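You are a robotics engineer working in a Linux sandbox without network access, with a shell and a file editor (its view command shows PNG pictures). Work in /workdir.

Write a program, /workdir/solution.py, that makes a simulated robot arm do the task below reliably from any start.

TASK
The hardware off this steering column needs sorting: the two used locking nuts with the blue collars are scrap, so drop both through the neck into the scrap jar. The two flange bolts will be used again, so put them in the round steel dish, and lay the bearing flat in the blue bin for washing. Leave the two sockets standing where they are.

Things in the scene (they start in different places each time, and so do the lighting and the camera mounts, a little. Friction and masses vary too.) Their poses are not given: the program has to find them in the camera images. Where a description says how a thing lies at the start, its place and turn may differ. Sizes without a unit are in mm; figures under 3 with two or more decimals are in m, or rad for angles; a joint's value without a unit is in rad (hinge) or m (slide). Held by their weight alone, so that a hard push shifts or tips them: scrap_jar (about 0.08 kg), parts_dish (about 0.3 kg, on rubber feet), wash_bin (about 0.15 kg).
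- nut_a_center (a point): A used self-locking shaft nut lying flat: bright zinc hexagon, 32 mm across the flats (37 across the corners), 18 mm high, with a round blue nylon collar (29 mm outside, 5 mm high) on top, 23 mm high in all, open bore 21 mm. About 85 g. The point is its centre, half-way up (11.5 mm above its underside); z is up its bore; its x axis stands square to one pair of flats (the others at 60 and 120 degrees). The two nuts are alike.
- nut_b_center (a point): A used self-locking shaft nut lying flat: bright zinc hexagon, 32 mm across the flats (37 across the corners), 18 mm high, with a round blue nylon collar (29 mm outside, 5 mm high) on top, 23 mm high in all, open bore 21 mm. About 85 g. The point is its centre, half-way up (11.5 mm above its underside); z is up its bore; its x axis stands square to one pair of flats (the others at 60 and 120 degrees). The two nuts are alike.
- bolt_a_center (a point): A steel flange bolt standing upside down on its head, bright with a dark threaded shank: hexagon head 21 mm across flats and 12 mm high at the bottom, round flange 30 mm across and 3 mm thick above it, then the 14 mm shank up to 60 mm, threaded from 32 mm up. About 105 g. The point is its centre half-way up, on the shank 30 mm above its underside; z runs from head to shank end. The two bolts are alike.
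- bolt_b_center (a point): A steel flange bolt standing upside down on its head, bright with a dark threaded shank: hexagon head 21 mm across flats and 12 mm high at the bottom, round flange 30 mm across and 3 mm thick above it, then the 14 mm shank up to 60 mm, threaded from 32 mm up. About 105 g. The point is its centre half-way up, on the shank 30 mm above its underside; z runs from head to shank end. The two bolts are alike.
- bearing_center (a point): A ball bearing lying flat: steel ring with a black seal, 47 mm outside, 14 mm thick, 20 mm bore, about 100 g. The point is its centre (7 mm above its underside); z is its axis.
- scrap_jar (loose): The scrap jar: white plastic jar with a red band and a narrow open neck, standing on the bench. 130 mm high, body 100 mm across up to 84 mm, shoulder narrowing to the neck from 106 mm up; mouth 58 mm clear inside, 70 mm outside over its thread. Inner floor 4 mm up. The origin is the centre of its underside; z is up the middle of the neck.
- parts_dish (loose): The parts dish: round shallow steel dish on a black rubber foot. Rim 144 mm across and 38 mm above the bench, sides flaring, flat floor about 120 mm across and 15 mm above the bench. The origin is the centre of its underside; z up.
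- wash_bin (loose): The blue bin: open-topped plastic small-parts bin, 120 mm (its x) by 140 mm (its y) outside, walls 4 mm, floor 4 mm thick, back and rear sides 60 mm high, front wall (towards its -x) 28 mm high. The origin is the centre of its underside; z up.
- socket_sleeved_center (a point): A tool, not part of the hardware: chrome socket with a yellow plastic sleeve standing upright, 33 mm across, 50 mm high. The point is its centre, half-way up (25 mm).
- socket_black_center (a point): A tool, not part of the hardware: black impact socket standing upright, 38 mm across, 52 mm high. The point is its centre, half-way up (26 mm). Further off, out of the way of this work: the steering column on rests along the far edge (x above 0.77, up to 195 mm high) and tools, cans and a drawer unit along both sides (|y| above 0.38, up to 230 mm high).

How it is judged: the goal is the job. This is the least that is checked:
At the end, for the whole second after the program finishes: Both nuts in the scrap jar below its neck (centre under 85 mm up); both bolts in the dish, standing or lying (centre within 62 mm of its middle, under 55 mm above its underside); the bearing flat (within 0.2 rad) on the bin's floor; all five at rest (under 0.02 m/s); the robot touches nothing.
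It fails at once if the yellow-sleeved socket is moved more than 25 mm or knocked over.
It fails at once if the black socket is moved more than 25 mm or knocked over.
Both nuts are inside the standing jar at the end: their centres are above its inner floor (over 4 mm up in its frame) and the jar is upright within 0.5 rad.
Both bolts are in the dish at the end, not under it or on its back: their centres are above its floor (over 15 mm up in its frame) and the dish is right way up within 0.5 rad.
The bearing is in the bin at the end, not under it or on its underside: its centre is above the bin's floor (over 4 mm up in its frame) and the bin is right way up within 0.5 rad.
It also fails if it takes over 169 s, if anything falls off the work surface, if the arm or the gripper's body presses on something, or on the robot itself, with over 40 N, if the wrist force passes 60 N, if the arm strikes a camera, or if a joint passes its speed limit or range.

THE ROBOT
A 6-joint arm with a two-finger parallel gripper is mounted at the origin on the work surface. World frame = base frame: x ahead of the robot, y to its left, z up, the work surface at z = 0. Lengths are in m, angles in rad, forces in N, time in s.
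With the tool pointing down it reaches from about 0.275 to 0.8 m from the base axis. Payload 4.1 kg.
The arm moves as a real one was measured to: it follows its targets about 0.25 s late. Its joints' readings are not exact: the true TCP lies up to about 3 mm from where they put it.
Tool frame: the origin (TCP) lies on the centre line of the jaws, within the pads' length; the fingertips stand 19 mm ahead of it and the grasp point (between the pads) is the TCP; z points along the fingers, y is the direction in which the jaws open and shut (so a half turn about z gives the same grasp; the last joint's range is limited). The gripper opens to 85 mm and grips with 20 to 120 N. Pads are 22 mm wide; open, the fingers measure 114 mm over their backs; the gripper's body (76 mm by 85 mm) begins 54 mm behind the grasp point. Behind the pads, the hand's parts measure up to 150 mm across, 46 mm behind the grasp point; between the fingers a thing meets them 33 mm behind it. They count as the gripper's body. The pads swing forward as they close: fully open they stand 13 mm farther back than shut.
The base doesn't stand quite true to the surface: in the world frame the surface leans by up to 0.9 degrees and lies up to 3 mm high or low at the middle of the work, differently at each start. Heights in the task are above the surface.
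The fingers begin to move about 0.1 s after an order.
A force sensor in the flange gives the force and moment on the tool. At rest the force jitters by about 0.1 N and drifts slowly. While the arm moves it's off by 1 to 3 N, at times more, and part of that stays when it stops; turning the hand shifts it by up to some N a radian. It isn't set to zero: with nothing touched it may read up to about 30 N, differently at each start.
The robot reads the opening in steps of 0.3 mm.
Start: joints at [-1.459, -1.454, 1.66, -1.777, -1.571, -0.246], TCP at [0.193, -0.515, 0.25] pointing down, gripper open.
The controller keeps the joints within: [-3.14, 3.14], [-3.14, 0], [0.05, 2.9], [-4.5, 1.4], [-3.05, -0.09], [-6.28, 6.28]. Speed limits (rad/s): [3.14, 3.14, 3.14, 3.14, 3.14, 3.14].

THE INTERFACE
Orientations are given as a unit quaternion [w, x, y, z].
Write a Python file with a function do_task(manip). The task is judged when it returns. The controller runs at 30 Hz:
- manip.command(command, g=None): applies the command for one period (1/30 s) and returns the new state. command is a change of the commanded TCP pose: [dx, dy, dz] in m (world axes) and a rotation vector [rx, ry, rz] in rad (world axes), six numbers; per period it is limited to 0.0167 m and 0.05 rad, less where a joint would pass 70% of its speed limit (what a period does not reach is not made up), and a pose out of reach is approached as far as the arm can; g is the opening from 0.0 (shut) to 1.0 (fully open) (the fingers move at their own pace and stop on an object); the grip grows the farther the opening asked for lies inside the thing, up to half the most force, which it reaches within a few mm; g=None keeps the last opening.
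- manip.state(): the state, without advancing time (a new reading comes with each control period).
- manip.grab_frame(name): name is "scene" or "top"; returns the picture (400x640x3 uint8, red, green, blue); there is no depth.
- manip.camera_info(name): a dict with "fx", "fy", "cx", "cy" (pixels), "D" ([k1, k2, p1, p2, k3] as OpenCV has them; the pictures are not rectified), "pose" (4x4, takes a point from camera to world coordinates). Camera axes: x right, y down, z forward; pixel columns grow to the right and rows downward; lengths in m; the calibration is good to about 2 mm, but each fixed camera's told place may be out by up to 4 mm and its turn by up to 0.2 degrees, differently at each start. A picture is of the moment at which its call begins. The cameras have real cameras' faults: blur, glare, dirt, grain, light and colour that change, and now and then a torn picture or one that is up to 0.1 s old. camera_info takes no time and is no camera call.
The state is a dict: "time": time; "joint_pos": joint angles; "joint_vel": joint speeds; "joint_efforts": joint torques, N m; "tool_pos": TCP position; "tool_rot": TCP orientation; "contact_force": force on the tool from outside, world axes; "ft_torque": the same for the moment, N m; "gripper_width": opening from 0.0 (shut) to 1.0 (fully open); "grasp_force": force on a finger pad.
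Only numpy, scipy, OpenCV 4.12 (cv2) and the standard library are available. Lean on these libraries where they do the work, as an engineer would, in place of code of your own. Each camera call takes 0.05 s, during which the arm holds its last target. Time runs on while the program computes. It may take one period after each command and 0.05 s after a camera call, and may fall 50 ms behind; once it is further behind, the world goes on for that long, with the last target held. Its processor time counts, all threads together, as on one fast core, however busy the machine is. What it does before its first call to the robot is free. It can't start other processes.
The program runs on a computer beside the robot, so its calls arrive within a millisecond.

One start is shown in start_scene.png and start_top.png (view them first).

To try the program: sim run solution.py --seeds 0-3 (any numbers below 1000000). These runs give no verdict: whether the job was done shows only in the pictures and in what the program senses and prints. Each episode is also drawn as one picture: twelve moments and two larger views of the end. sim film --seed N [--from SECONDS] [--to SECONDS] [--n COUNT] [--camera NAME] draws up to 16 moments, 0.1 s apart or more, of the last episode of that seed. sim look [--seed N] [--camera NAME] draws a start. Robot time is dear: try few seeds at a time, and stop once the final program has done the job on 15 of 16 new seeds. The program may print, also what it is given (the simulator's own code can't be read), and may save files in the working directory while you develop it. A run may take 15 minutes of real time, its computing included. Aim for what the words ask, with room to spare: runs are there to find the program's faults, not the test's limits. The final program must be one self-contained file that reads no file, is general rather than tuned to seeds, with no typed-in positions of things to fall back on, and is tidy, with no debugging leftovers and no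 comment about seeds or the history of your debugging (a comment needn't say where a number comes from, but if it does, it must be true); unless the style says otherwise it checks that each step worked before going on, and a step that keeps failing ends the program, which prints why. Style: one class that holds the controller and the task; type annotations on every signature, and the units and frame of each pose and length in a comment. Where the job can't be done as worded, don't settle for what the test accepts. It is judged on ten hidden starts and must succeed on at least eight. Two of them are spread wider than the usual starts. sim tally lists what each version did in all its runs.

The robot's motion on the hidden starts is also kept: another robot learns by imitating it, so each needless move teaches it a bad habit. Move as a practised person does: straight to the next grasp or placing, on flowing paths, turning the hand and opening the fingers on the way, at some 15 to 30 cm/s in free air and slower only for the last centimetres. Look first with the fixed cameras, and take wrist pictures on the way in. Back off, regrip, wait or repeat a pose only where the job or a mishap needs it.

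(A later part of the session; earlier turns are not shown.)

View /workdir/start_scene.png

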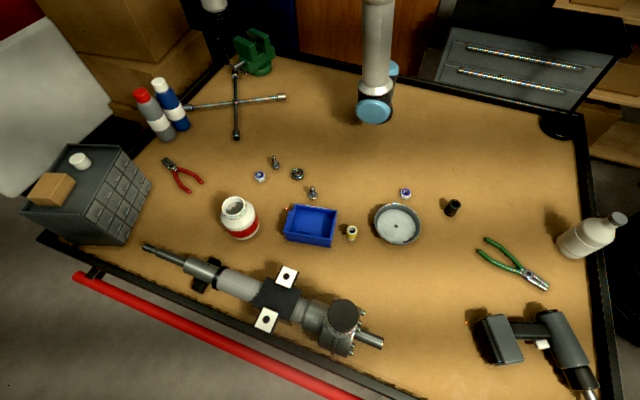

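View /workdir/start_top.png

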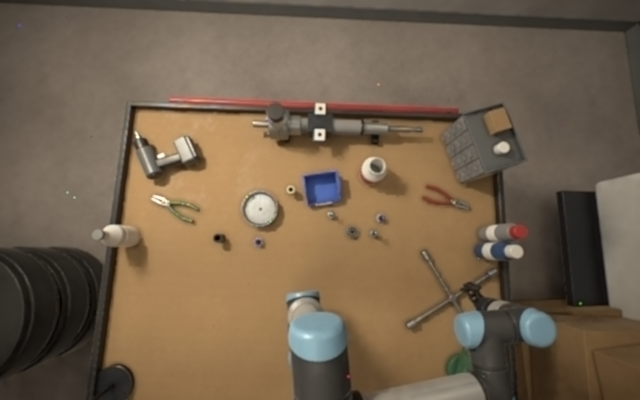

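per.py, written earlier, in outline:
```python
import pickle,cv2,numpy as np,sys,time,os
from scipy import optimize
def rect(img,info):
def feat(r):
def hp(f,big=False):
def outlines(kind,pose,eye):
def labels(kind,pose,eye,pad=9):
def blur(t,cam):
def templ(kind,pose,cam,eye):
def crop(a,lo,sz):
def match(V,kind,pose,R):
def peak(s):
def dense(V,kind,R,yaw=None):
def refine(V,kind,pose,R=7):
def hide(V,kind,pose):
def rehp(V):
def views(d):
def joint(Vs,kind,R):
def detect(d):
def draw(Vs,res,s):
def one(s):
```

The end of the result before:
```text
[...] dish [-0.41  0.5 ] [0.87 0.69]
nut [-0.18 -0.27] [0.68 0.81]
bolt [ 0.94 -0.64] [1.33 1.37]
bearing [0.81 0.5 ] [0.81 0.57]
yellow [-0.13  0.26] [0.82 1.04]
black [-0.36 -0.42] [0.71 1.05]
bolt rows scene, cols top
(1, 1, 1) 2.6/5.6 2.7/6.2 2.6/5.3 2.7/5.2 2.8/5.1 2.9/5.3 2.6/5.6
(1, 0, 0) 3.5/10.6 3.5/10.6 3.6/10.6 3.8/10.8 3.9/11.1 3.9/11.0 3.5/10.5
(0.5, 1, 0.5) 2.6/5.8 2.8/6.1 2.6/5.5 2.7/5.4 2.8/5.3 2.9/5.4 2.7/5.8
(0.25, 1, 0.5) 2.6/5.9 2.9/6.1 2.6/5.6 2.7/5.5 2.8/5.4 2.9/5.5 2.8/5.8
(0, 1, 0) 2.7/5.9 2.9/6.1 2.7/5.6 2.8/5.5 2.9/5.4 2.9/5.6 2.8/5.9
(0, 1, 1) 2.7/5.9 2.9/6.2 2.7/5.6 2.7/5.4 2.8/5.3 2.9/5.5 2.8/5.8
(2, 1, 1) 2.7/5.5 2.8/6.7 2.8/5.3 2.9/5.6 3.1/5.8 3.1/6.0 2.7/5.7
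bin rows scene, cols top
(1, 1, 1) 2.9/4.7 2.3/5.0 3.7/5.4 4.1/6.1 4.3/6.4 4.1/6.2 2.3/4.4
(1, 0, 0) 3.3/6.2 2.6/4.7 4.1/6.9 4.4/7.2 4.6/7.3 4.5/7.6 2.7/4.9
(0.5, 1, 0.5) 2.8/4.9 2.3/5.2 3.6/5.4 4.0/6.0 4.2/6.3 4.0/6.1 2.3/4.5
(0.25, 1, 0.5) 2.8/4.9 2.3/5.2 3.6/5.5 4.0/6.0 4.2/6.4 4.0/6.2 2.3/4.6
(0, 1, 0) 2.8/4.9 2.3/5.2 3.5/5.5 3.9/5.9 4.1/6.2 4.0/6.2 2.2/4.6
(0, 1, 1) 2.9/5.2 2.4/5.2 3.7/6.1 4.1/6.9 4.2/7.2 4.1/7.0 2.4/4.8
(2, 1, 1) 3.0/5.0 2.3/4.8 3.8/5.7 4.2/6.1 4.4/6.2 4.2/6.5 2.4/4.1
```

```bash
cd /workdir; export OMP_NUM_THREADS=1 OPENBLAS_NUM_THREADS=1; cat > template.py <<'E'
"""Sort the hardware off a steering column: nuts to the jar, bolts to the dish, bearing to the bin.

The two fixed cameras find every thing by matching a drawing of its known shape. One Kalman
filter holds the cameras' errors and the bench's height and lean; it is fed by the two views
and by each gentle touch. A box model of the hand picks the grasps and shapes the paths.

Unless a comment says otherwise: lengths in m, angles in rad, forces in N, times in s, and
positions in the world (base) frame. A hand pose is [x, y, z, yaw] of the TCP with the tool
pointing down, yaw being the world heading of the tool's x axis (along the pads' width).
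A "map" is a picture resampled onto the plane z = 0: columns along x, rows along y.
"""
from itertools import permutations
from types import SimpleNamespace as Record
from typing import Any, Optional, Sequence

import cv2
import numpy as np
from scipy.optimize import linear_sum_assignment, minimize_scalar
from scipy.spatial.transform import Rotation

Array = np.ndarray
MM = 1e-3

# ---- The things -------------------------------------------------------------------------------
DESTINATION = {"nut": "jar", "bolt": "dish", "bearing": "bin"}
PARTS = ("nut", "nut", "bolt", "bolt", "bearing")
SOCKETS = ("yellow socket", "black socket")
LEVEL = {"jar": 0.130, "dish": 0.015, "bin": 0.004}  # jar's rim, others' floor, above the bench
# Round things as upright cylinders (radius, top above the bench).
CYLINDERS = {
    "nut": [(0.0185, 0.023)], "bolt": [(0.015, 0.015), (0.007, 0.060)],
    "bearing": [(0.0235, 0.014)], "yellow socket": [(0.0165, 0.050)],
    "black socket": [(0.019, 0.052)], "jar": [(0.050, 0.088), (0.045, 0.100), (0.036, 0.130)],
}
COLUMN_X, COLUMN_TOP = 0.77, 0.195  # the steering column lies beyond this x, up to this height
SIDE_Y, SIDE_TOP = 0.38, 0.035      # tools lie beyond this |y|; height allowed for the flat ones
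# How a part is gripped. size: across the pads; span: width the open jaws have to pass; radius:
# its widest; low, high: range of the fingertips' height above the bench; widths: of a good grip.
GRIP = {
    "nut": Record(size=0.032, span=0.037, radius=0.0185, low=0.002, high=0.009,
                  widths=(0.027, 0.040)),
    "bolt": Record(size=0.014, span=0.020, radius=0.015, low=0.019, high=0.034,
                   widths=(0.010, 0.018)),
    "bearing": Record(size=0.047, span=0.047, radius=0.0235, low=0.0015, high=0.006,
                      widths=(0.043, 0.051)),
}

# ---- How the things look ----------------------------------------------------------------------
# Layers, painted in order, in mm in the thing's own frame. Round things: a cone's stump
# (z0, r0, z1, r1). The bin: (half its extent in y, outline in x and z). Then the layer's fitted
# look against the bench (brightness, blueness, greenness) in the scene and in the top camera.
LAYERS = {
@@LAYERS@@
}
SUNK = {("jar", 7), ("dish", 3), ("bin", 3)}  # layers seen only through the layer before them
BEHIND = {("bin", 4)}                         # layers that the rim hides
# Height above the bench of what the cameras mostly see of a thing, and the scatter of one fit.
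SIGHT = {"nut": (0.018, 0.0010), "bolt": (0.025, 0.0018), "bearing": (0.012, 0.0010),
         "yellow socket": (0.035, 0.0012), "black socket": (0.030, 0.0012),
         "jar": (0.090, 0.0012), "dish": (0.025, 0.0010), "bin": (0.035, 0.0018)}
CAMERAS = ("scene", "top")
BLUR = ((0.0022, 0.003, 0.0035), (0.0038, 0.0055, 0.007))  # on the map, per camera and feature
GRAIN = (0.05, 0.02)                 # per camera: feature contrast that counts as noise
DETAIL = (0.008, 0.016, 0.016)       # per feature: anything broader is shade or glare
CELL = 0.0025                        # side of a map's pixel
MAP_ORIGIN, MAP_SIZE = np.array([0.08, -0.68]), (336, 544)  # first pixel (x, y); columns, rows
FOUND, STRAY = 0.38, 0.58            # least score of an expected thing, and of an unexpected one

# ---- The robot --------------------------------------------------------------------------------
DT = 1 / 30
STROKE = 0.085                       # the jaws' full opening
LAG = (0.206, 0.0114)                # the arm's measured lag: s on speed, s^2 on acceleration
MAX_STEP, MAX_TURN = 0.016, 0.048    # per period
SPEED, TURN_RATE, CREEP = 0.28, 0.95, 0.006  # m/s in free air, rad/s, m/s when feeling for touch
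RAMP = 0.45                          # time to gather speed
SIDE_MARGIN, TOP_MARGIN = 0.015, 0.020  # kept from things while travelling
AMPLE = 0.014                        # more clearance than this is no gain to a grasp
TOUCH_FORCE, BUMP_FORCE = 2.5, 15.0
NEAREST = 0.33                       # paths keep this far from the base axis
LOOKOUT = (0.40, 0.22)               # radius and height of the TCP while the cameras look again
MAX_SETBACKS, DEADLINE = 4, 150.0
# Prior spread of the unknown errors: each camera's shift and turn (world axes), the bench's
# height and two slopes, and the same three for the arm's own error in height.
PRIOR = np.array(([0.0022] * 3 + [0.0018] * 3) * 2 + [0.002, 0.007, 0.007, 0.0014, 0.002, 0.002])
MIDDLE = np.array([0.55, 0.0])       # the slopes pivot about this point (x, y)


class Sorter:
    """The controller and the task. A step that fails raises RuntimeError with the reason."""

    def __init__(self, manip: Any) -> None:
        x, y = np.meshgrid(*(MAP_ORIGIN[i] + CELL * np.arange(MAP_SIZE[i]) for i in (0, 1)))
        self.grid = np.dstack([x, y])  # world (x, y) of each map pixel
        reach = np.hypot(x, y)
        self.zone = (reach > 0.29) & (reach < 0.8) & (x > 0.18) & (x < COLUMN_X) & (abs(y) < 0.57)
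        self.manip = manip
        self.state = manip.state()
        self.pose = self.measured(0.0)      # hand pose the arm is meant to have now
        self.target = self.pose.copy()      # hand pose last commanded; it leads self.pose
        self.yaws = self.pose[3] + np.radians(np.arange(-180, 181, 4))  # well in joint 6's range
        self.opening = STROKE               # opening last commanded
        self.free_force = np.array(self.state["contact_force"])  # reading with nothing touched
        self.errors, self.spread = np.zeros(len(PRIOR)), np.diag(PRIOR ** 2)
        self.fixed: dict[str, Record] = {}  # containers and sockets
        self.parts: list[Record] = []       # parts seen on the bench
        self.clutter = np.zeros((0, 2))     # (x, y) covered by the tools at the sides
        self.dished: list[Array] = []       # (x, y) of the bolts put in the dish
        self.pending = list(PARTS)          # kinds not yet delivered
        self.held: Optional[Record] = None

    # ---- The task -----------------------------------------------------------------------------
    def run(self) -> None:
        """Look, sort, and look again, until the bench is clear or steps keep failing."""
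        setbacks, moved = 0, False
        while setbacks <= MAX_SETBACKS and self.state["time"] < DEADLINE:
            try:
                if moved:
                    self.withdraw()
                self.survey()
                if not self.pending:
                    print("Done: nuts in the jar, bolts in the dish, bearing in the bin.")
                    return
                if not (self.parts or self.held):
                    raise RuntimeError(f"cannot find: {', '.join(self.pending)}")
                moved = True
                if self.held:
                    self.deliver()
                for part in self.best_order():
                    self.pick(part)
                    self.deliver()
            except RuntimeError as reason:
                setbacks += 1
                print(f"Step failed: {reason}.")
        why = "steps keep failing" if setbacks > MAX_SETBACKS else "out of time"
        print(f"Giving up, {why}. Not sorted: {', '.join(self.pending) or 'none known'}.")

    def best_order(self) -> Sequence[Record]:
        """The order with the least travel in which hemmed-in parts wait for their neighbours."""
        fixed = self.obstacles([])
        room = [self.grasp_room(part, fixed) for part in self.parts]
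        beside = [[self.grasp_room(part, self.discs(other)) for other in self.parts]
                  for part in self.parts]

        def cost(order: Sequence[int]) -> float:
            total, here = 0.0, self.pose[:2]
            for n, i in enumerate(order):
                part = self.parts[i]
                best = np.min([room[i]] + [beside[i][j] for j in order[n + 1:]], axis=0).max()
                total += np.linalg.norm(part.xy - here) + 80 * max(0.0, 0.011 - best)
                here = self.fixed[DESTINATION[part.kind]].xy
                # The thin bearing needs a touch of the bench; done first, it serves the nuts too.
                if part.kind == "bearing" and any(self.parts[j].kind == "nut" for j in order[:n]):
                    total += 0.3
            return total

        return [self.parts[i] for i in min(permutations(range(len(self.parts))), key=cost)]

    def pick(self, part: Record) -> None:
        """Go to a part and grip it, feeling for the bench first if its height is too unsure."""
        grip = GRIP[part.kind]
        room = self.grasp_room(part, self.obstacles([p for p in self.parts if p is not part]))
        merit = np.minimum(room, AMPLE) - 0.002 * abs(self.yaws - self.pose[3])
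        choice, turn = np.unravel_index(merit.argmax(), merit.shape)
        if room[choice, turn] < 0:
            raise RuntimeError(f"no room for the fingers round the {part.kind}")
        opening, yaw, xy = self.openings(part)[choice], self.yaws[turn], part.xy
        row = self.height_row(xy)
        if grip.low + 3 * self.doubt(row) > grip.high:
            doubt, reach = self.doubt(row), self.tip_reach(opening)
            self.travel(np.array([*xy, self.bench(xy) + reach + 3 * doubt, yaw]), opening)
            touch = self.creep(6 * doubt + 0.004)
            self.learn(row[None], np.array([touch - reach]), 0.0004)
        tips = grip.low + max(3 * self.doubt(row), 0.002)
        goal = np.array([*xy, self.bench(xy) + tips + self.tip_reach(grip.size), yaw])
        if np.allclose(self.pose[:2], xy):
            self.follow(np.linspace(0, 1, 2)[0] + self.pose
                        + np.outer(self.ease(0.3), goal - self.pose), guarded=False)
        else:
            self.travel(goal, opening)
        self.work_jaws(grip.size - 0.009)
        self.parts.remove(part)
        self.held = Record(kind=part.kind, row=row, z=goal[2], hang=goal[2] - self.bench(xy))
        self.check_grip("missed")

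    def deliver(self) -> None:
        """Carry the held part to its container, set it down or drop it, and let go."""
        held = self.held
        container = self.fixed[DESTINATION[held.kind]]
        spare = {"jar": 0.018, "dish": 0.024, "bin": 0.007}[container.kind]  # opened by this much
        opening = self.width() + spare
        xy, yaw = self.release_spot(container, opening)
        row = self.height_row(xy) - held.row
        z = held.z + row @ self.errors + LEVEL[container.kind]  # TCP height with the part resting
        doubt = np.hypot(self.doubt(row), 0.0007)
        self.travel(np.array([*xy, z + 3 * doubt, yaw]), self.opening)
        self.check_grip("dropped")
        if container.kind != "jar":
            touch = self.creep(6 * doubt + 0.004)
            self.learn(row[None], np.array([touch - held.z - LEVEL[container.kind]]), 0.0008)
            self.check_grip("lost")
        self.work_jaws(opening)
        if self.width() < opening - 0.003:
            raise RuntimeError(f"the jaws did not open over the {container.kind}")
        if container.kind == "dish":
            self.dished.append(xy)
        self.pending.remove(held.kind)
        self.held = None

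    def check_grip(self, mishap: str) -> None:
        """Fail unless the jaws press on something of the held part's size."""
        kind, width = self.held.kind, self.width()
        least, most = GRIP[kind].widths
        if not (least < width < most and self.state["grasp_force"] > 5):
            self.held = None
            self.work_jaws(max(width, GRIP[kind].span) + 0.012)
            raise RuntimeError(f"{mishap} the {kind} (jaws at {width / MM:.0f} mm)")

    def withdraw(self) -> None:
        """Draw the hand up and back, out of the cameras' way."""
        radius, height = LOOKOUT
        xy = self.pose[:2] * radius / np.linalg.norm(self.pose[:2])
        self.travel(np.array([*xy, height, self.pose[3]]), self.opening)

    # ---- The bench's height and the cameras' errors -------------------------------------------
    @staticmethod
    def height_row(xy: Array) -> Array:
        """Takes the errors to the bench's z at (x, y), as the arm's own readings would have it."""
        return np.r_[np.zeros(12), np.tile([1, *(xy - MIDDLE)], 2)]

    def bench(self, xy: Array) -> float:
        return float(self.height_row(xy) @ self.errors)

    def doubt(self, row: Array) -> float:
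        """Standard deviation of row @ errors."""
        return float(np.sqrt(row @ self.spread @ row))

    def learn(self, rows: Array, values: Array, noise: float) -> None:
        """Kalman update with rows @ errors = values; an outlier counts for less."""
        surprise = values - rows @ self.errors
        expected = rows @ self.spread @ rows.T + noise ** 2 * np.eye(len(values))
        expected *= max(1.0, surprise @ np.linalg.solve(expected, surprise) / 12)
        gain = self.spread @ rows.T @ np.linalg.inv(expected)
        self.errors = self.errors + gain @ surprise
        self.spread = self.spread - gain @ rows @ self.spread
        self.locate()

    def locate(self) -> None:
        """Set each thing's (x, y) to the weighted mean of its two corrected sightings."""
        for thing in [*self.fixed.values(), *self.parts]:
            thing.xy = np.average(thing.seen - thing.rows @ self.errors, 0, thing.noise ** -2.0)

    @staticmethod
    def sight_rows(view: Record, point: Array) -> Array:
        """Takes the errors to the (x, y) by which a camera misplaces a world point."""
        ray = point - view.eye
        slide = np.c_[np.eye(2), -ray[:2] / ray[2]]
        rows = np.zeros((2, len(PRIOR)))
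        rows[:, 6 * view.index:6 * view.index + 6] = np.c_[slide, slide @ np.cross(ray, np.eye(3))]
        rows[:, 12:15] = np.outer(slide[:, 2], [1, *(point[:2] - MIDDLE)])
        return rows

    # ---- Finding the things -------------------------------------------------------------------
    def survey(self) -> None:
        """Find the containers, the sockets and whatever parts lie on the bench."""
        views = [self.look(index) for index in range(len(CAMERAS))]
        containers = []
        for kind in ("bin", "jar", "dish"):
            if kind == "bin":
                xy, yaw = self.search_bin(views)
            else:
                scores = self.search(views, kind, np.zeros(2), 0.008)
                xy, yaw = self.grid.reshape(-1, 2)[scores.argmax()], 0.0
            thing = self.fit(views, kind, xy, yaw, 0.020)
            if thing.score < FOUND:
                raise RuntimeError(f"cannot see the {kind} standing on the bench")
            containers.append(thing)
            for view in views:
                view.clear *= 1 - self.cover(view, thing)
                self.sharpen(view)
        small = self.search_small(views, containers)
        found = {thing.kind: thing for thing in containers + small if thing.kind not in GRIP}
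        unseen = [kind for kind in SOCKETS if kind not in found and kind not in self.fixed]
        if unseen:
            raise RuntimeError(f"cannot see the {unseen[0]}")
        if not self.fixed:
            for thing in sorted(containers + small, key=lambda t: t.noise.max()):
                self.learn(thing.rows[0] - thing.rows[1], thing.seen[0] - thing.seen[1],
                           np.linalg.norm(thing.noise))
            self.clutter = self.search_clutter(views, small)
        self.fixed.update(found)
        self.parts = [thing for thing in small if thing.kind in GRIP]
        self.locate()
        on_hand = [part.kind for part in self.parts] + ([self.held.kind] if self.held else [])
        for _ in range(on_hand.count("nut") - self.pending.count("nut")):
            print("A nut missed the jar and lies on the bench.")
            self.pending.append("nut")

    def look(self, index: int) -> Record:
        """One camera's maps: colours, features against the bench's own colour, and clear view."""
        name = CAMERAS[index]
        info = self.manip.camera_info(name)
        frames = np.array([self.manip.grab_frame(name) for _ in range(5)])
        matrix = np.array([[info["fx"], 0, info["cx"]], [0, info["fy"], info["cy"]], [0, 0, 1]])
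        pose = np.array(info["pose"])  # camera to world
        points = (np.dstack([self.grid, np.zeros(self.zone.shape)]) - pose[:3, 3]) @ pose[:3, :3]
        pixels = cv2.perspectiveTransform(points[..., :2] / points[..., 2:], matrix)
        if np.any(info["D"]):
            pixels = cv2.projectPoints(points.reshape(-1, 3), np.zeros(3), np.zeros(3), matrix,
                                       np.array(info["D"]))[0].reshape(pixels.shape)
        # The mean of the middle three values leaves out torn frames and thins the grain.
        picture = (frames.sum(0, np.float32) - frames.min(0) - frames.max(0)) / 3
        colour = cv2.remap(picture, pixels.astype(np.float32), None, cv2.INTER_CUBIC,
                           borderMode=cv2.BORDER_REPLICATE).clip(0, 255)
        view = Record(index=index, eye=pose[:3, 3], colour=colour, raw=self.features(colour))
        view.clear = 1 - self.arm_cover(view)
        self.sharpen(view)
        return view

    @staticmethod
    def features(colour: Array) -> Array:
        """Brightness, blueness and greenness against the bench; shade alters only the first."""
        small = cv2.resize(colour, None, fx=0.25, fy=0.25, interpolation=cv2.INTER_AREA)
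        bench = cv2.medianBlur(small.round().astype(np.uint8), 29).astype(np.float32)
        for _ in range(2):
            own, usual = small.sum(2, keepdims=True), bench.sum(2, keepdims=True)
            tint = np.linalg.norm(small / (own + 3) - bench / (usual + 3), axis=2, keepdims=True)
            alike = np.exp(-(tint / 0.03) ** 2 - (np.log((own + 10) / (usual + 10)) / 0.25) ** 2)
            bench = ((cv2.GaussianBlur(small * alike, (0, 0), 4) + 0.02 * bench)
                     / (cv2.GaussianBlur(alike, (0, 0), 4)[..., None] + 0.02))
        bench = cv2.resize(bench, MAP_SIZE) + 0.5
        own, usual = colour.sum(2, keepdims=True), bench.sum(2, keepdims=True)
        red, green, blue = cv2.split((colour - bench * own / usual) / (own + 0.3 * usual))
        bright = np.log((own + 0.25 * usual) / (1.25 * usual))
        return np.dstack([bright, 4 * (blue - red), 8 * green - 4 * (red + blue)])

    @staticmethod
    def smooth(image: Array, sigmas: Sequence[float]) -> Array:
        """Blur each channel of a map by its own length."""
        return cv2.merge([cv2.GaussianBlur(channel, (0, 0), sigma / CELL)
                          for channel, sigma in zip(cv2.split(image), sigmas)])

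    def sharpen(self, view: Record) -> None:
        """Keep only the features' fine detail, unspoilt by what is covered."""
        clear = cv2.merge([view.clear] * 3)
        broad = self.smooth(view.raw * clear, DETAIL) / (self.smooth(clear, DETAIL) + 0.05)
        view.detail = view.raw - broad

    @staticmethod
    def to_map(view: Record, points: Array) -> Array:
        """Map pixels (column, row) at which a camera shows world points."""
        scale = view.eye[2] / np.maximum(view.eye[2] - points[:, 2:], 0.1)
        return (view.eye[:2] + (points[:, :2] - view.eye[:2]) * scale - MAP_ORIGIN) / CELL

    def outlines(self, view: Record, kind: str, xy: Array, yaw: float) -> list[Array]:
        """For each layer of a thing standing at (x, y), the map points whose hull it fills."""
        angles = np.linspace(0, 2 * np.pi, 32, endpoint=False)
        ring = np.c_[np.cos(angles), np.sin(angles), np.zeros(32)]
        layers = []
        for shape, _, _ in LAYERS[kind]:
            if kind == "bin":
                corners = [(x, y, z) for y in (-shape[0], shape[0]) for x, z in shape[1]]
                points = Rotation.from_euler("z", yaw).apply(corners)
            else:
                z0, r0, z1, r1 = shape
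                points = np.vstack([ring * r0 + [0, 0, z0], ring * r1 + [0, 0, z1]])
            layers.append(self.to_map(view, points * MM + [*xy, 0]))
        return layers

    def cover(self, view: Record, thing: Record) -> Array:
        """Map that is 1 where a thing, with its blurred edge, hides the bench."""
        mask = np.zeros(self.zone.shape, np.uint8)
        for points in self.outlines(view, thing.kind, thing.seen[view.index], thing.yaw):
            cv2.fillConvexPoly(mask, cv2.convexHull(points.round().astype(np.int32)), 1)
        return cv2.dilate(mask, self.disc_kernel(0.005)).astype(np.float32)

    def arm_cover(self, view: Record) -> Array:
        """Map that is 1 where the arm, taken as a chain of thick links, hides the bench."""
        base, shoulder, elbow = self.state["joint_pos"][:3]
        out, left = np.array([[np.cos(base), np.sin(base), 0], [-np.sin(base), np.cos(base), 0]])
        up, tcp = np.array([0, 0, 1.0]), np.array(self.state["tool_pos"])
        knee = 0.1625 * up + 0.425 * (np.cos(shoulder) * out - np.sin(shoulder) * up)
        wrist = knee + 0.392 * (np.cos(shoulder + elbow) * out - np.sin(shoulder + elbow) * up)
        chain = [0.1625 * up + 0.138 * left, knee + 0.138 * left, knee, wrist,
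                 wrist + 0.133 * left, tcp + 0.25 * up, tcp + 0.04 * up]
        ball = 0.075 * Rotation.create_group("I").apply([0.36, 0.48, 0.8])
        mask = np.zeros(self.zone.shape, np.uint8)
        for a, b in zip(chain, chain[1:]):
            points = self.to_map(view, np.vstack([a + ball, b + ball]))
            cv2.fillConvexPoly(mask, cv2.convexHull(points.round().astype(np.int32)), 1)
        return mask.astype(np.float32)

    @staticmethod
    def disc_kernel(radius: float) -> Array:
        return cv2.getStructuringElement(cv2.MORPH_ELLIPSE, (2 * round(radius / CELL) + 1,) * 2)

    def draw(self, view: Record, kind: str, xy: Array, yaw: float) -> tuple[Array, Array, Array]:
        """A thing's expected detail, the weight of each pixel, and the patch's corner pixel."""
        layers, fine = self.outlines(view, kind, xy, yaw), 4
        corner = np.floor(np.vstack(layers).min(0)).astype(int) - 7
        size = np.ceil(np.vstack(layers).max(0)).astype(int) + 7 - corner
        labels = np.zeros(size[::-1] * fine, np.uint8)
        for n, points in enumerate(layers):
            hull = cv2.convexHull((((points - corner + 0.5) * fine - 0.5) * 16).astype(np.int32))
            inside = cv2.fillConvexPoly(np.zeros_like(labels), hull, 1, shift=4) > 0
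            if (kind, n) in SUNK:
                inside &= labels == n
            elif (kind, n) in BEHIND:
                inside &= labels < 2
            labels[inside] = n + 1
        palette = np.float32([(0, 0, 0, 0)] + [(*l[1 + view.index], 1) for l in LAYERS[kind]])
        patch = cv2.resize(palette.take(labels, 0), tuple(size), interpolation=cv2.INTER_AREA)
        expected = self.smooth(patch[..., :3], BLUR[view.index])
        weight = cv2.GaussianBlur(cv2.dilate(patch[..., 3], self.disc_kernel(0.008)), (0, 0), 1.2)
        return expected - self.smooth(expected, DETAIL), weight, corner

    def match(self, view: Record, kind: str, xy: Array, yaw: float, shifts: int
              ) -> tuple[Array, Array]:
        """Correlation with a thing shifted up to so many pixels, and the share of it in view."""
        expected, weight, corner = self.draw(view, kind, xy, yaw)
        size = tuple(np.array(weight.shape[::-1]) + 2 * shifts)
        crop = np.float32(np.c_[np.eye(2), shifts - corner])
        detail, clear = (cv2.warpAffine(image, crop, size, flags=cv2.INTER_NEAREST)
                         for image in (view.detail, view.clear))
        energy = np.einsum("ijk,ijk->ij", expected, expected) * weight
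        product, power, in_view = (cv2.matchTemplate(a, b, cv2.TM_CCORR) for a, b in (
            (detail * clear[..., None], expected * weight[..., None]),
            (np.einsum("ijk,ijk->ij", detail, detail) * clear, weight),
            (clear, energy / energy.sum())))
        power += GRAIN[view.index] ** 2 * weight.sum()
        in_view = in_view.clip(1e-3, 1)
        return product / np.sqrt(power * energy.sum() * np.maximum(in_view, 0.3)), in_view

    def search(self, views: list[Record], kind: str, offset: Array, slack: float) -> Array:
        """Map of a round thing's score; the scene camera sees things `offset` from the top one."""
        total, sight = np.zeros((2, *self.zone.shape), np.float32)
        half = 24 if kind in GRIP or kind in SOCKETS else 34  # one drawing serves a whole tile
        side, (rows, columns) = 2 * half + 1, np.nonzero(self.zone)
        for view, shift in zip(views, (offset / 2, -offset / 2)):
            scores, seen = np.zeros((2, *np.add(self.zone.shape, side)), np.float32)
            for row in range(rows.min(), rows.max(), side):
                for column in range(columns.min(), columns.max(), side):
                    tile = np.s_[row:row + side, column:column + side]
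                    if self.zone[tile].any():
                        xy = MAP_ORIGIN + CELL * (np.array([column, row]) + half) + shift
                        scores[tile], seen[tile] = self.match(view, kind, xy, 0.0, half)
            scores = cv2.GaussianBlur(cv2.dilate(scores * seen, self.disc_kernel(slack)), (0, 0), 1)
            total += scores[:-side, :-side]
            sight += seen[:-side, :-side]
        return total / np.maximum(sight, 1.2) * self.zone

    def search_bin(self, views: list[Record]) -> tuple[Array, float]:
        """The bin's rough (x, y), at the largest blue patch, and its yaw."""
        blue = sum((v.colour[..., 2] - v.colour[..., 0]) / (v.colour.sum(2) + 20) * v.clear
                   + 0.2 * (v.clear - 1) for v in views)
        blue = np.where(self.zone, cv2.blur(blue, (41, 41)), -np.inf)
        xy = self.grid.reshape(-1, 2)[blue.argmax()]

        def misfit(yaw: float) -> float:
            return -sum(self.match(view, "bin", xy, yaw, 14)[0].max() for view in views)

        yaw = min(np.arange(-1.5, 1.6, 0.25), key=misfit)
        yaw = minimize_scalar(misfit, bounds=(yaw - 0.2, yaw + 0.2), options={"xatol": 0.02}).x
        return self.fit(views, "bin", xy, yaw, 0.035).xy, yaw

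    def search_small(self, views: list[Record], containers: list[Record]) -> list[Record]:
        """Share out the likeliest spots on the bench among the sockets and the parts."""
        wanted = [(kind, FOUND) for kind in (*SOCKETS, *self.pending)]
        if self.held:
            wanted.remove((self.held.kind, FOUND))
        wanted += [("nut", STRAY)] * (PARTS.count("nut") - self.pending.count("nut"))
        offset = np.median([thing.seen[0] - thing.seen[1] for thing in containers], axis=0)
        maps = {kind: self.search(views, kind, offset, 0.005) for kind in dict(wanted)}
        scores = np.array([maps[kind][self.zone] for kind, _ in wanted])
        cells, best = self.grid[self.zone], scores.max(0)
        for thing in containers:
            best[np.linalg.norm(cells - thing.xy, axis=1) < 0.068] = 0
        spots, table = [], []
        for _ in range(2 * len(wanted)):
            distance = np.linalg.norm(cells - cells[best.argmax()], axis=1)
            best[distance < 0.034] = 0
            spots.append(cells[distance < 0.012][scores[:, distance < 0.012].argmax(1)])
            table.append(scores[:, distance < 0.012].max(1))
        gains = (np.array(table) - [least for _, least in wanted]).clip(0)
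        things = [self.fit(views, wanted[slot][0], spots[spot][slot], 0.0, 0.013)
                  for spot, slot in zip(*linear_sum_assignment(-gains)) if gains[spot, slot] > 0]
        # Fit each once more, with its neighbours covered.
        covers = [[self.cover(view, thing) for thing in things] for view in views]
        crowds = [np.sum(masks, axis=0) for masks in covers]
        return [self.fit([Record(**{**vars(view), "clear": view.clear * (crowd == masks[n])})
                          for view, masks, crowd in zip(views, covers, crowds)],
                         thing.kind, thing.xy, 0.0, 0.013) for n, thing in enumerate(things)]

    def search_clutter(self, views: list[Record], things: list[Record]) -> Array:
        """(x, y) at the sides where both cameras see something that is not bench or a thing."""
        odd = abs(self.grid[..., 1]) > SIDE_Y
        for view, least in zip(views, (0.25, 0.08)):
            known = sum((self.cover(view, thing) for thing in things), 1 - view.clear)
            tinted = np.hypot(view.raw[..., 1], view.raw[..., 2]) > least
            odd &= cv2.dilate(np.uint8(tinted & (known == 0)), self.disc_kernel(0.003)) > 0
        return self.grid[::4, ::4][(odd & self.zone)[::4, ::4]]

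    def fit(self, views: list[Record], kind: str, xy: Array, yaw: float, within: float) -> Record:
        """A thing near (x, y), fitted in each camera on its own to a fraction of a pixel."""
        height, scatter = SIGHT[kind]
        seen, quality = [], []
        for view in views:
            spot = xy
            for shifts in (round(within / CELL) + 1, 2):
                scores, in_view = self.match(view, kind, spot, yaw, shifts)
                scores *= np.sqrt(in_view)
                _, score, _, (i, j) = cv2.minMaxLoc(scores[1:-1, 1:-1])
                before, peak, after = np.c_[scores[j + 1, i:i + 3], scores[j:j + 3, i + 1]]
                nudge = (before - after) / np.minimum(2 * (before - 2 * peak + after), -1e-9)
                pixels = np.array([i, j]) + 1 - shifts + nudge.clip(-1, 1)
                spot = spot + pixels * CELL * (1 - height / view.eye[2])
            seen.append(spot)
            quality.append(max(score, 0.01))
        noise = scatter * np.maximum(1, (0.65 / np.array(quality)) ** 3)
        xy = np.average(seen, 0, noise ** -2.0)
        rows = np.array([self.sight_rows(view, np.array([*xy, height])) for view in views])
        return Record(kind=kind, xy=xy, yaw=yaw, seen=np.array(seen), noise=noise, rows=rows,
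                      score=max(quality))

    # ---- Room for the hand --------------------------------------------------------------------
    def discs(self, thing: Record) -> Array:
        """A thing as upright cylinders: rows of (x, y, radius, top's z)."""
        if thing.kind == "dish":
            angles = np.linspace(0, 2 * np.pi, 48, endpoint=False)
            own = [(0.068 * np.cos(a), 0.068 * np.sin(a), 0.0045, 0.038) for a in angles]
        elif thing.kind == "bin":
            own = [(x, y, 0.002, top) for x, top in ((-0.058, 0.028), (0.058, 0.060))
                   for y in np.linspace(-0.068, 0.068, 24)]
            own += [(x, y, 0.002, 0.060) for y in (-0.068, 0.068)
                    for x in np.linspace(-0.058, 0.058, 20)]
        else:
            own = [(0, 0, *cylinder) for cylinder in CYLINDERS[thing.kind]]
        discs = np.array(own) + [0, 0, 0, self.bench(thing.xy)]
        discs[:, :3] = Rotation.from_euler("z", thing.yaw).apply(discs[:, :3]) + [*thing.xy, 0]
        return discs

    def obstacles(self, parts: Sequence[Record]) -> Array:
        """Cylinders, as in discs(), for these parts and for everything that stays put."""
        column = [(COLUMN_X + 0.1, y, 0.1, COLUMN_TOP) for y in np.linspace(-0.4, 0.4, 21)]
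        bolts = [(*xy, radius, LEVEL["dish"] + top + self.bench(xy))
                 for xy in self.dished for radius, top in CYLINDERS["bolt"]]
        tools = [(*xy, 0.0, SIDE_TOP) for xy in self.clutter]
        things = [self.discs(thing) for thing in (*self.fixed.values(), *parts)]
        return np.vstack([column + bolts + tools, *things])

    @staticmethod
    def tip_reach(opening: float) -> float:
        """How far the fingertips stand ahead of the TCP: the pads swing on an arc."""
        return 0.019 - 0.935 * (0.0569 - np.sqrt(0.05715 ** 2 - (opening / 2 - 0.0049) ** 2))

    def hand(self, opening: float) -> Array:
        """The hand as boxes: (half extent in tool x, in tool y, underside's z above the TCP)."""
        tips, half = -self.tip_reach(opening), opening / 2
        boxes = [(0.011, half + 0.0145, tips), (0.014, half + 0.024, tips + 0.036),
                 (0.014, half + 0.033, tips + 0.044), (0.020, max(half + 0.033, 0.066), 0.046),
                 (0.038, 0.043, 0.054)]
        if self.held:
            boxes.append((GRIP[self.held.kind].radius,) * 2 + (-self.held.hang,))
        return np.array(boxes)

    @staticmethod
    def gaps(poses: Array, boxes: Array, discs: Array) -> tuple[Array, Array]:
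        """Level gaps [pose, box, disc], and the TCP's z at which a box would sit on a disc."""
        low, high = poses[:, :2].min(0) - 0.11, poses[:, :2].max(0) + 0.11
        near = ((discs[:, :2] + discs[:, 2:3] > low) & (discs[:, :2] - discs[:, 2:3] < high))
        discs = discs[near.all(1)]
        dx, dy = discs[:, 0] - poses[:, :1], discs[:, 1] - poses[:, 1:2]
        cos, sin = np.cos(poses[:, 3:]), np.sin(poses[:, 3:])
        along = (abs(dx * cos + dy * sin)[:, None] - boxes[:, :1]).clip(0)
        across = (abs(dy * cos - dx * sin)[:, None] - boxes[:, 1:2]).clip(0)
        return np.sqrt(along ** 2 + across ** 2) - discs[:, 2], discs[:, 3] - boxes[:, 2:]

    def room(self, point: Array, opening: float, discs: Array) -> Array:
        """For each yaw, the clearance of the hand with its TCP at a point, or anywhere above."""
        half = len(self.yaws) // 2  # a half turn gives the same hand
        poses = np.c_[np.tile(point, (half, 1)), self.yaws[:half]]
        gaps, tops = self.gaps(poses, self.hand(opening), discs)
        return np.resize(np.maximum(gaps, point[2] - tops).min((1, 2), initial=1), len(self.yaws))

    @staticmethod
    def openings(part: Record) -> Array:
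        """The openings worth trying for the way down over a part."""
        return GRIP[part.kind].span + np.array([0.012, 0.016, 0.020, 0.024, 0.028])

    def grasp_room(self, part: Record, discs: Array) -> Array:
        """Clearance [opening, yaw] of the open hand from the part itself and from the discs."""
        grip, rooms = GRIP[part.kind], []
        for opening in self.openings(part):
            z = self.bench(part.xy) + grip.low + self.tip_reach(opening)
            rooms.append(np.minimum(self.room(np.array([*part.xy, z]), opening, discs),
                                    (opening - grip.span) / 2))
        return np.array(rooms)

    def release_spot(self, container: Record, opening: float) -> tuple[Array, float]:
        """The (x, y) and yaw at which to let the held part go: roomy, with little turning."""
        if container.kind == "jar":
            spots = [container.xy]
        elif container.kind == "bin":
            front = -np.array([np.cos(container.yaw), np.sin(container.yaw)])
            spots = [container.xy + front * shift for shift in (0.0, 0.008, 0.016)]
        elif self.dished:
            away = container.xy - self.dished[0]
            spots = [container.xy + 0.024 * away / np.linalg.norm(away)]
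        else:
            spots = [container.xy + [0, side] for side in (-0.024, 0.024)]
        discs = self.obstacles(self.parts)
        if container.kind == "jar":
            discs = discs[np.linalg.norm(discs[:, :2] - container.xy, axis=1) > MM]
        elif container.kind == "dish":
            discs = discs[np.linalg.norm(discs[:, :2] - container.xy, axis=1) > MM]
        z = self.bench(container.xy) + LEVEL[container.kind] + self.held.hang
        merit = np.array([np.minimum(self.room(np.array([*xy, z]), opening, discs), AMPLE)
                          - 0.002 * (abs(self.yaws - self.pose[3])
                                     + np.linalg.norm(xy - self.pose[:2])) for xy in spots])
        spot, turn = np.unravel_index(merit.argmax(), merit.shape)
        return spots[spot], self.yaws[turn]

    # ---- Moving -------------------------------------------------------------------------------
    def measured(self, yaw: float) -> Array:
        """The hand pose the robot reports, with its yaw unwrapped to lie near the one given."""
        axis = Rotation.from_quat(self.state["tool_rot"], scalar_first=True).apply([1, 0, 0])
        turn = (np.arctan2(axis[1], axis[0]) - yaw + np.pi) % (2 * np.pi) - np.pi
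        return np.array([*self.state["tool_pos"], yaw + turn])

    def width(self) -> float:
        return self.state["gripper_width"] * STROKE

    def step(self, target: Array) -> None:
        """Command one period towards a hand pose."""
        change = target - self.target
        change[:3] *= MAX_STEP / max(np.linalg.norm(change[:3]), MAX_STEP)
        change[3] = np.clip(change[3], -MAX_TURN, MAX_TURN)
        self.target = self.target + change
        self.state = self.manip.command([*change[:3], 0, 0, change[3]], self.opening / STROKE)

    @staticmethod
    def ease(duration: float, tail: int = 2) -> Array:
        """Progress from 0 to 1 at each period, speeding up and slowing down smoothly."""
        u = np.linspace(0, 1, int(np.ceil(duration / DT)) + 2)[1:-1]
        speed = u ** 2 * (1 - u) ** tail
        return np.cumsum(speed) / speed.sum()

    def sweep(self, goal: Array) -> Array:
        """Hand poses, one a period, on the level way to a goal; it bows out round the base."""
        change = goal - self.pose
        distance = np.linalg.norm(change[:2])
        ramp = np.diff(self.ease(RAMP + 0.1), prepend=0)
        steady = int(np.ceil(max(distance / SPEED, abs(change[3]) / TURN_RATE, 0.3) / DT))
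        progress = np.cumsum(np.convolve(np.ones(steady), ramp)) / steady
        poses = self.pose + np.outer(progress, change)
        radius = np.linalg.norm(poses[:, :2], axis=1)
        bow = np.sin(np.pi * progress)
        shortfall = min(NEAREST, radius[0], radius[-1]) - radius
        poses[:, :2] *= (1 + bow * max(0, (shortfall / (bow + 1e-3)).max()) / radius)[:, None]
        return poses

    def travel(self, goal: Array, opening: float) -> None:
        """One flowing move: rise, sweep and descend, overlapped as far as things allow."""
        start, level = self.pose, self.sweep(goal)
        widest = self.width() if self.held else max(self.width(), opening)
        gaps, tops = self.gaps(level, self.hand(widest), self.obstacles(self.parts))
        bench = max(self.bench(start[:2]), self.bench(goal[:2]))
        lowest = bench + (self.held.hang if self.held else self.tip_reach(0.0))
        floor = np.where(gaps < SIDE_MARGIN, tops, 0).max((1, 2), initial=lowest) + TOP_MARGIN
        for end in (start, goal):  # steep funnels lead down to the two ends
            off = np.linalg.norm((level - end)[:, [0, 1, 3]] * [1, 1, 0.06], axis=1)
            floor = np.minimum(floor, end[2] + 20 * off - 1e-6)
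        top = max(floor.max() + 0.008, start[2], goal[2])
        up, down = top - start[2], top - goal[2]
        rise = up * self.ease(0.3 + 4.5 * up)
        fall = down * self.ease(0.45 + 6.0 * down, 3)

        def at(series: Array, ticks: Array) -> Array:
            return np.interp(ticks, np.arange(-1, len(series)), np.r_[0, series])

        ticks = np.arange(len(level))
        wait = next(n for n in range(len(rise) + 1)
                    if (start[2] + at(rise, ticks + n) >= floor).all())
        ticks = ticks + wait
        first = max(len(rise) // 2, wait + len(level) - len(fall))
        drop = next(n for n in range(first, first + len(rise) + len(level) + len(fall))
                    if (start[2] + at(rise, ticks) - at(fall, ticks - n) >= floor).all())
        ticks = np.arange(max(drop + len(fall), wait + len(level), len(rise)))
        path = np.vstack([start, level])[(ticks - wait + 1).clip(0, len(level))]
        path[:, 2] = start[2] + at(rise, ticks) - at(fall, ticks - drop)
        change = wait + len(level) // 4  # by then the fingers are clear of where they were
        self.follow(path, opening=(change, opening))
        if np.linalg.norm((self.measured(goal[3]) - goal) * [1, 1, 1, 0.06]) > 0.003:
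            self.rest()
            raise RuntimeError("the hand did not arrive where it was sent")

    def follow(self, path: Array, opening: Optional[tuple[int, float]] = None,
               guarded: bool = True) -> None:
        """Track hand poses, one a period, leading by the arm's lag; opening is (period, width)."""
        padded = np.vstack([self.pose, path, path[-1], path[-1], path[-1]])
        speed = np.gradient(padded, DT, axis=0)
        lead = padded + LAG[0] * speed + LAG[1] * np.gradient(speed, DT, axis=0)
        for tick, target in enumerate(lead[1:]):
            if opening and tick == opening[0]:
                self.opening = opening[1]
            self.step(target)
            push = self.state["contact_force"] - self.free_force
            if not guarded or tick < 8:  # a part just gripped may still press on the bench
                continue
            if np.linalg.norm(push) > BUMP_FORCE:
                self.step(self.measured(target[3]) + [0, 0, 0.005, 0])
                for _ in range(5):
                    self.step(self.measured(target[3]) + [0, 0, 0.005, 0])
                self.rest()
                raise RuntimeError(f"the hand bumped into something ({np.linalg.norm(push):.0f} N)")
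            self.free_force += 0.15 * push
        self.pose = path[-1].copy()

    def rest(self) -> None:
        """Let the arm settle, and take where it is as where it is meant to be."""
        for _ in range(20):
            self.step(self.target)
        self.pose = self.measured(self.target[3])
        self.target = self.pose.copy()

    def creep(self, depth: float) -> float:
        """Sink slowly until something is touched, take the load off, and return the TCP's z."""
        recent = [self.state["contact_force"][2]] * 5
        for sunk in np.arange(CREEP * DT, depth, CREEP * DT):
            self.step(self.pose - [0, 0, sunk + LAG[0] * CREEP, 0])
            force, z = self.state["contact_force"][2], self.state["tool_pos"][2]
            if force - np.median(recent[-9:]) > TOUCH_FORCE:
                self.pose[2] = z + 0.0002
                self.step(self.pose + [0, 0, 0.005, 0])
                self.step(self.pose)
                return z
            recent.append(force)
        self.rest()
        raise RuntimeError("felt nothing where the surface should be")

    def work_jaws(self, opening: float) -> None:
        """Hold still until the jaws have reached an opening or have a firm grip."""
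        self.opening, closing = opening, opening < self.width()
        for _ in range(30):
            before = self.width()
            self.step(self.pose)
            firm = closing and self.state["grasp_force"] > 30 and abs(self.width() - before) < 2e-4
            if firm or abs(self.width() - opening) < 0.001:
                return


def do_task(manip: Any) -> None:
    """Sort the hardware."""
    Sorter(manip).run()
E
cat > mk.py <<'E'
import per,pickle
L=pickle.load(open('look.pkl','rb'))
N={'yellow':'yellow socket','black':'black socket'}
C={'nut':['hexagon','its top face','collar','bore'],'bolt':['head','flange','shank','its end'],'bearing':['side','outer ring','seal','inner ring','bore'],
'yellow':['foot','sleeve','top','bore'],'black':['side','top','bore'],'jar':['foot','red band','body','shoulder','neck','rim','mouth','inside'],'dish':['outside','rim','inside','floor','centre spot'],'bin':['outside','rim','inside','floor','label']}
f=lambda v:'('+', '.join('%.2f'%(round(x,2)+0.) for x in v)+')'
o=[]
for k in C:
    o.append('    "%s": ['%N.get(k,k))
    for i,c in enumerate(C[k]):
        sh=per.BINL[i] if k=='bin' else per.SH[k][i][:4]
        o.append('        (%s,%s%s, %s),  # %s'%(sh,'\n         ' if k=='bin' else ' ',f(L['scene'][k][i]),f(L['top'][k][i]),c))
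    o.append('    ],')
open('solution.py','w').write(open('template.py').read().replace('@@LAYERS@@','\n'.join(o)))
E
python3 mk.py
cat > off.py <<'E'
# offline check of perception and planning with a kinematic stand-in for the robot
import pickle,numpy as np,time,sys,os,cv2
import solution as S
from scipy.spatial.transform import Rotation as R
cv2.setNumThreads(1)
class Fake:
    def __init__(s,d):s.d=d;s.i=0;s.st=dict(d['state']);s.c=np.r_[s.st['tool_pos'],0];s.a=s.c.copy();s.p=s.c.copy();s.R0=R.from_quat(s.st['tool_rot'],scalar_first=True);s.log=[]
    def state(s):return s.st
    def camera_info(s,n):return s.d[n+'_info']
    def grab_frame(s,n):s.i+=1;return s.d[n][s.i%5]
ref=pickle.load(open('res.pkl','rb'))
def one(seed):
    m=Fake(pickle.load(open(f'set/{seed}.pkl','rb')));t=time.process_time();s=S.Sorter(m);s.survey();t1=time.process_time();o=s.best_order();t2=time.process_time()
    T=[*s.fixed.values(),*s.parts];dev=[]
    if seed in ref:
        for k,_,_,f in ref[seed]:
            dev.append(min(np.linalg.norm(t.seen-np.array([f[0][0][:2],f[1][0][:2]]),axis=1).max() for t in T if t.kind.startswith(k)))
    rooms=[]
    for p in o:
        s.parts.remove(p);rooms.append('%s %.0f'%(p.kind[:3],1e3*s.grasp_room(p,s.obstacles(s.parts)).max()))
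    return '%d %.2f+%.2fs n=%d dev %.1f minq %.2f clutter %d sd %.1f '%(seed,t1-t,t2-t1,len(T),max(dev+[0])*1e3,min(t.score for t in T),len(s.clutter),1e3*s.doubt(s.height_row(o[0].xy)))+', '.join(rooms)
if __name__=='__main__':
    from multiprocessing import Pool
    print('\n'.join(Pool(4).map(one,sorted(int(f[:-4]) for f in os.listdir('set')))))
E
python3 off.py; python3 -c "
import off,cProfile;cProfile.run('off.one(0)',sort='tottime')" | head -25
```

```text
         244653 function calls (244637 primitive calls) in 2.470 seconds

   Ordered by: internal time

   ncalls  tottime  percall  cumtime  percall filename:lineno(function)
     2082    1.364    0.001    1.364    0.001 {matchTemplate}
     4928    0.171    0.000    0.171    0.000 {GaussianBlur}
      694    0.128    0.000    0.581    0.001 solution.py:454(draw)
     6388    0.096    0.000    0.096    0.000 {method 'reduce' of 'numpy.ufunc' objects}
      694    0.064    0.000    2.160    0.003 solution.py:474(match)
      728    0.057    0.000    0.161    0.000 solution.py:412(outlines)
     1388    0.054    0.000    0.054    0.000 {warpAffine}
     1388    0.047    0.000    0.047    0.000 {built-in method numpy._core._multiarray_umath.c_einsum}
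      698    0.038    0.000    0.038    0.000 {resize}
     3262    0.038    0.000    0.038    0.000 solution.py:406(to_map)
     1406    0.034    0.000    0.034    0.000 {split}
     1897    0.034    0.000    0.046    0.000 _index_tricks_impl.py:344(__getitem__)
      695    0.027    0.000    0.027    0.000 {method 'take' of 'numpy.ndarray' objects}
      744    0.021    0.000    0.021    0.000 {dilate}
        7    0.019    0.003    1.817    0.260 solution.py:491(search)
        1    0.017    0.017    1.342    1.342 solution.py:523(search_small)
     3262    0.015    0.000    0.015    0.000 {fillConvexPoly}
      734    0.013    0.000    0.021    0.000 function_base.py:26(linspace)
     3262    0.013    0.000    0.013    0.000 {convexHull}
     4411    0.012    0.000    0.024    0.000 shape_base.py:220(vstack)
multiprocessing.pool.RemoteTraceback: 
"""
Traceback (most recent call last):
  File "/workdir/off.py", line 20, in one
    s.parts.remove(p);rooms.append('%s %.0f'%(p.kind[:3],1e3*s.grasp_room(p,s.obstacles(s.parts)).max()))
    ~~~~~~~~~~~~~~^^^
ValueError: The truth value of an array with more than one element is ambiguous. Use a.any() or a.all()
"""

The above exception was the direct cause of the following exception:

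Traceback (most recent call last):
  File "/workdir/off.py", line 24, in <module>
    print('\n'.join(Pool(4).map(one,sorted(int(f[:-4]) for f in os.listdir('set')))))
                    ~~~~~~~~~~~^^^^^^^^^^^^^^^^^^^^^^^^^^^^^^^^^^^^^^^^^^^^^^^^^^^^
ValueError: The truth value of an array with more than one element is ambiguous. Use a.any() or a.all()
Traceback (most recent call last):
  File "<string>", line 2, in <module>
    import off,cProfile;cProfile.run('off.one(0)',sort='tottime')
                        ~~~~~~~~~~~~^^^^^^^^^^^^^^^^^^^^^^^^^^^^^
  File "<string>", line 1, in <module>
  File "/workdir/off.py", line 20, in one
    s.parts.remove(p);rooms.append('%s %.0f'%(p.kind[:3],1e3*s.grasp_room(p,s.obstacles(s.parts)).max()))
    ~~~~~~~~~~~~~~^^^
ValueError: The truth value of an array with more than one element is ambiguous. Use a.any() or a.all()
Exception ignored on flushing sys.stdout:
BrokenPipeError: [Errno 32] Broken pipe
```

```bash
cd /workdir; export OMP_NUM_THREADS=1 OPENBLAS_NUM_THREADS=1; python3 - <<'E'
s=open('template.py').read()
def rep(a,b):
    global s
    assert s.count(a)==1,a
    s=s.replace(a,b)
rep("""        row = self.height_row(xy)
        if grip.low + 3 * self.doubt(row) > grip.high:
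""","""        row = self.height_row(xy)
        feel = grip.low + 3 * self.doubt(row) > grip.high
        if feel:
""")
rep("""        if np.allclose(self.pose[:2], xy):
            self.follow(np.linspace(0, 1, 2)[0] + self.pose
                        + np.outer(self.ease(0.3), goal - self.pose), guarded=False)
""","""        if feel:  # the pads swing forward as they close, so they need room below
            self.follow(self.pose + np.outer(self.ease(0.25), goal - self.pose))
""")
rep("        self.parts.remove(part)\n","        self.parts = others\n")
rep("""        room = self.grasp_room(part, self.obstacles([p for p in self.parts if p is not part]))
""","""        others = [other for other in self.parts if other is not part]
        room = self.grasp_room(part, self.obstacles(others))
""")
rep("""        elif container.kind == "dish":
            discs = discs[np.linalg.norm(discs[:, :2] - container.xy, axis=1) > MM]
""","")
rep("""    def follow(self, path: Array, opening: Optional[tuple[int, float]] = None,
               guarded: bool = True) -> None:""","""    def follow(self, path: Array, opening: Optional[tuple[int, float]] = None) -> None:""")
rep("if not guarded or tick < 8:","if tick < 8:")
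rep("""                self.step(self.measured(target[3]) + [0, 0, 0.005, 0])
                for _ in range(5):
                    self.step(self.measured(target[3]) + [0, 0, 0.005, 0])
""","""                back = self.measured(target[3]) + [0, 0, 0.010, 0]
                for _ in range(6):
                    self.step(back)
""")
rep("""        size = tuple(np.array(weight.shape[::-1]) + 2 * shifts)
""","""        size = [fft.next_fast_len(side + 2 * shifts, real=True) for side in weight.shape]
""")
rep("crop, size, flags","crop, size[::-1], flags")
rep("""        product, power, in_view = (cv2.matchTemplate(a, b, cv2.TM_CCORR) for a, b in (
            (detail * clear[..., None], expected * weight[..., None]),
            (np.einsum("ijk,ijk->ij", detail, detail) * clear, weight),
            (clear, energy / energy.sum())))
""","""        images = [*cv2.split(detail), np.einsum("ijk,ijk->ij", detail, detail), np.ones_like(clear)]
        kernels = [*(cv2.split(expected) * weight), weight, energy / energy.sum()]
        spectra = fft.rfft2(images * clear) * fft.rfft2(np.array(kernels), size).conj()
        sums = fft.irfft2(np.array([spectra[:3].sum(0), *spectra[3:]]), size)
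        product, power, in_view = sums[:, :2 * shifts + 1, :2 * shifts + 1]
""")
rep("from scipy.optimize","from scipy import fft\nfrom scipy.optimize")
open('template.py','w').write(s)
E
sed -i 's/s.parts.remove(p);/s.parts=[q for q in s.parts if q is not p];/' off.py; python3 mk.py; python3 off.py; python3 -c "
import off,cProfile;cProfile.run('off.one(0)',sort='tottime')" | head -20
```

```text
0 1.14+0.02s n=10 dev 0.4 minq 0.71 clutter 88 sd 2.6 bol 14, bol 14, bea 14, nut 14, nut 14
1 1.15+0.02s n=10 dev 0.2 minq 0.70 clutter 139 sd 2.9 bea 14, bol 14, nut 14, nut 14, bol 14
2 1.16+0.02s n=10 dev 1.0 minq 0.62 clutter 146 sd 2.7 nut 14, bea 14, nut 14, bol 14, bol 12
3 1.20+0.02s n=10 dev 0.4 minq 0.72 clutter 125 sd 2.8 bea 14, bol 14, nut 14, bol 14, nut 14
4 1.26+0.02s n=10 dev 0.3 minq 0.58 clutter 159 sd 3.0 bol 14, bea 7, bol 14, nut 14, nut 14
5 1.19+0.02s n=10 dev 0.4 minq 0.60 clutter 106 sd 3.3 bea 14, bol 14, bol 14, nut 14, nut 14
6 1.13+0.02s n=10 dev 0.3 minq 0.74 clutter 125 sd 3.1 nut 14, nut 14, bea 14, bol 14, bol 14
7 1.13+0.02s n=10 dev 0.4 minq 0.68 clutter 146 sd 3.0 bol 14, bol 14, bea 14, nut 14, nut 14
8 1.16+0.02s n=10 dev 0.3 minq 0.76 clutter 140 sd 2.5 bol 14, bea 14, nut 14, bol 14, nut 14
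9 1.16+0.02s n=10 dev 0.7 minq 0.68 clutter 105 sd 2.6 bea 14, nut 14, bol 14, bol 14, nut 14
10 1.21+0.02s n=10 dev 0.3 minq 0.71 clutter 149 sd 2.9 bea 14, bol 14, nut 14, nut 14, bol 14
11 1.14+0.02s n=10 dev 0.8 minq 0.60 clutter 95 sd 2.9 bol 14, bea 8, nut 14, nut 14, bol 14
12 1.36+0.02s n=10 dev 0.3 minq 0.66 clutter 115 sd 2.6 bol 10, bol 14, bea 14, nut 14, nut 14
13 1.33+0.02s n=10 dev 0.2 minq 0.69 clutter 90 sd 3.0 nut 14, nut 14, bea 14, bol 14, bol 14
14 1.14+0.02s n=10 dev 0.5 minq 0.63 clutter 121 sd 3.2 bea 14, nut 14, bol 14, nut 14, bol 7
15 1.16+0.02s n=10 dev 0.2 minq 0.77 clutter 149 sd 2.7 bea 14, bol 14, nut 14, nut 14, bol 14
16 1.24+0.02s n=10 dev 0.5 minq 0.58 clutter 81 sd 2.4 bea 14, nut 14, bol 14, bol 14, nut 14
17 1.09+0.02s n=10 dev 0.4 minq 0.69 clutter 110 sd 2.5 bol 14, bea 14, bol 14, nut 14, nut 14
18 1.14+0.02s n=10 dev 0.3 minq 0.65 clutter 142 sd 3.1 bea 14, bol 14, nut 14, nut 14, bol 14
19 1.13+0.02s n=10 dev 0.2 minq 0.72 clutter 106 sd 3.1 nut 14, nut 14, bea 14, bol 14, bol 14
20 1.13+0.02s n=10 dev 0.3 minq 0.69 clutter 156 sd 2.8 bol 14, bea 14, nut 14, nut 14, bol 14
21 1.10+0.02s n=10 dev 0.3 minq 0.66 clutter 107 sd 2.6 bea 14, bol 14, nut 14, bol 14, nut 14
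22 1.21+0.02s n=10 dev 0.2 minq 0.67 clutter 148 sd 3.0 bol 14, bea 14, bol 14, nut 14, nut 14
23 1.06+0.02s n=10 dev 0.3 minq 0.69 clutter 138 sd 2.6 bea 14, nut 14, bol 14, bol 14, nut 14
         347706 function calls (347674 primitive calls) in 1.235 seconds

   Ordered by: internal time

   ncalls  tottime  percall  cumtime  percall filename:lineno(function)
     4928    0.156    0.000    0.156    0.000 {GaussianBlur}
     1388    0.144    0.000    0.144    0.000 {built-in method scipy.fft._pocketfft.pypocketfft.r2c}
      694    0.108    0.000    0.480    0.001 solution.py:456(draw)
     7187    0.084    0.000    0.084    0.000 {method 'reduce' of 'numpy.ufunc' objects}
      694    0.056    0.000    0.948    0.001 solution.py:476(match)
      694    0.050    0.000    0.050    0.000 {built-in method scipy.fft._pocketfft.pypocketfft.c2r}
     2794    0.049    0.000    0.049    0.000 {split}
     1388    0.045    0.000    0.045    0.000 {built-in method numpy._core._multiarray_umath.c_einsum}
      728    0.043    0.000    0.124    0.000 solution.py:414(outlines)
     1388    0.042    0.000    0.042    0.000 {warpAffine}
      698    0.034    0.000    0.034    0.000 {resize}
     3262    0.034    0.000    0.034    0.000 solution.py:408(to_map)
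     1983    0.025    0.000    0.035    0.000 _index_tricks_impl.py:344(__getitem__)
      695    0.022    0.000    0.022    0.000 {method 'take' of 'numpy.ndarray' objects}
      744    0.017    0.000    0.017    0.000 {dilate}
Traceback (most recent call last):
  File "<string>", line 2, in <module>
    import off,cProfile;cProfile.run('off.one(0)',sort='tottime')
                        ~~~~~~~~~~~~^^^^^^^^^^^^^^^^^^^^^^^^^^^^^
BrokenPipeError: [Errno 32] Broken pipe
```

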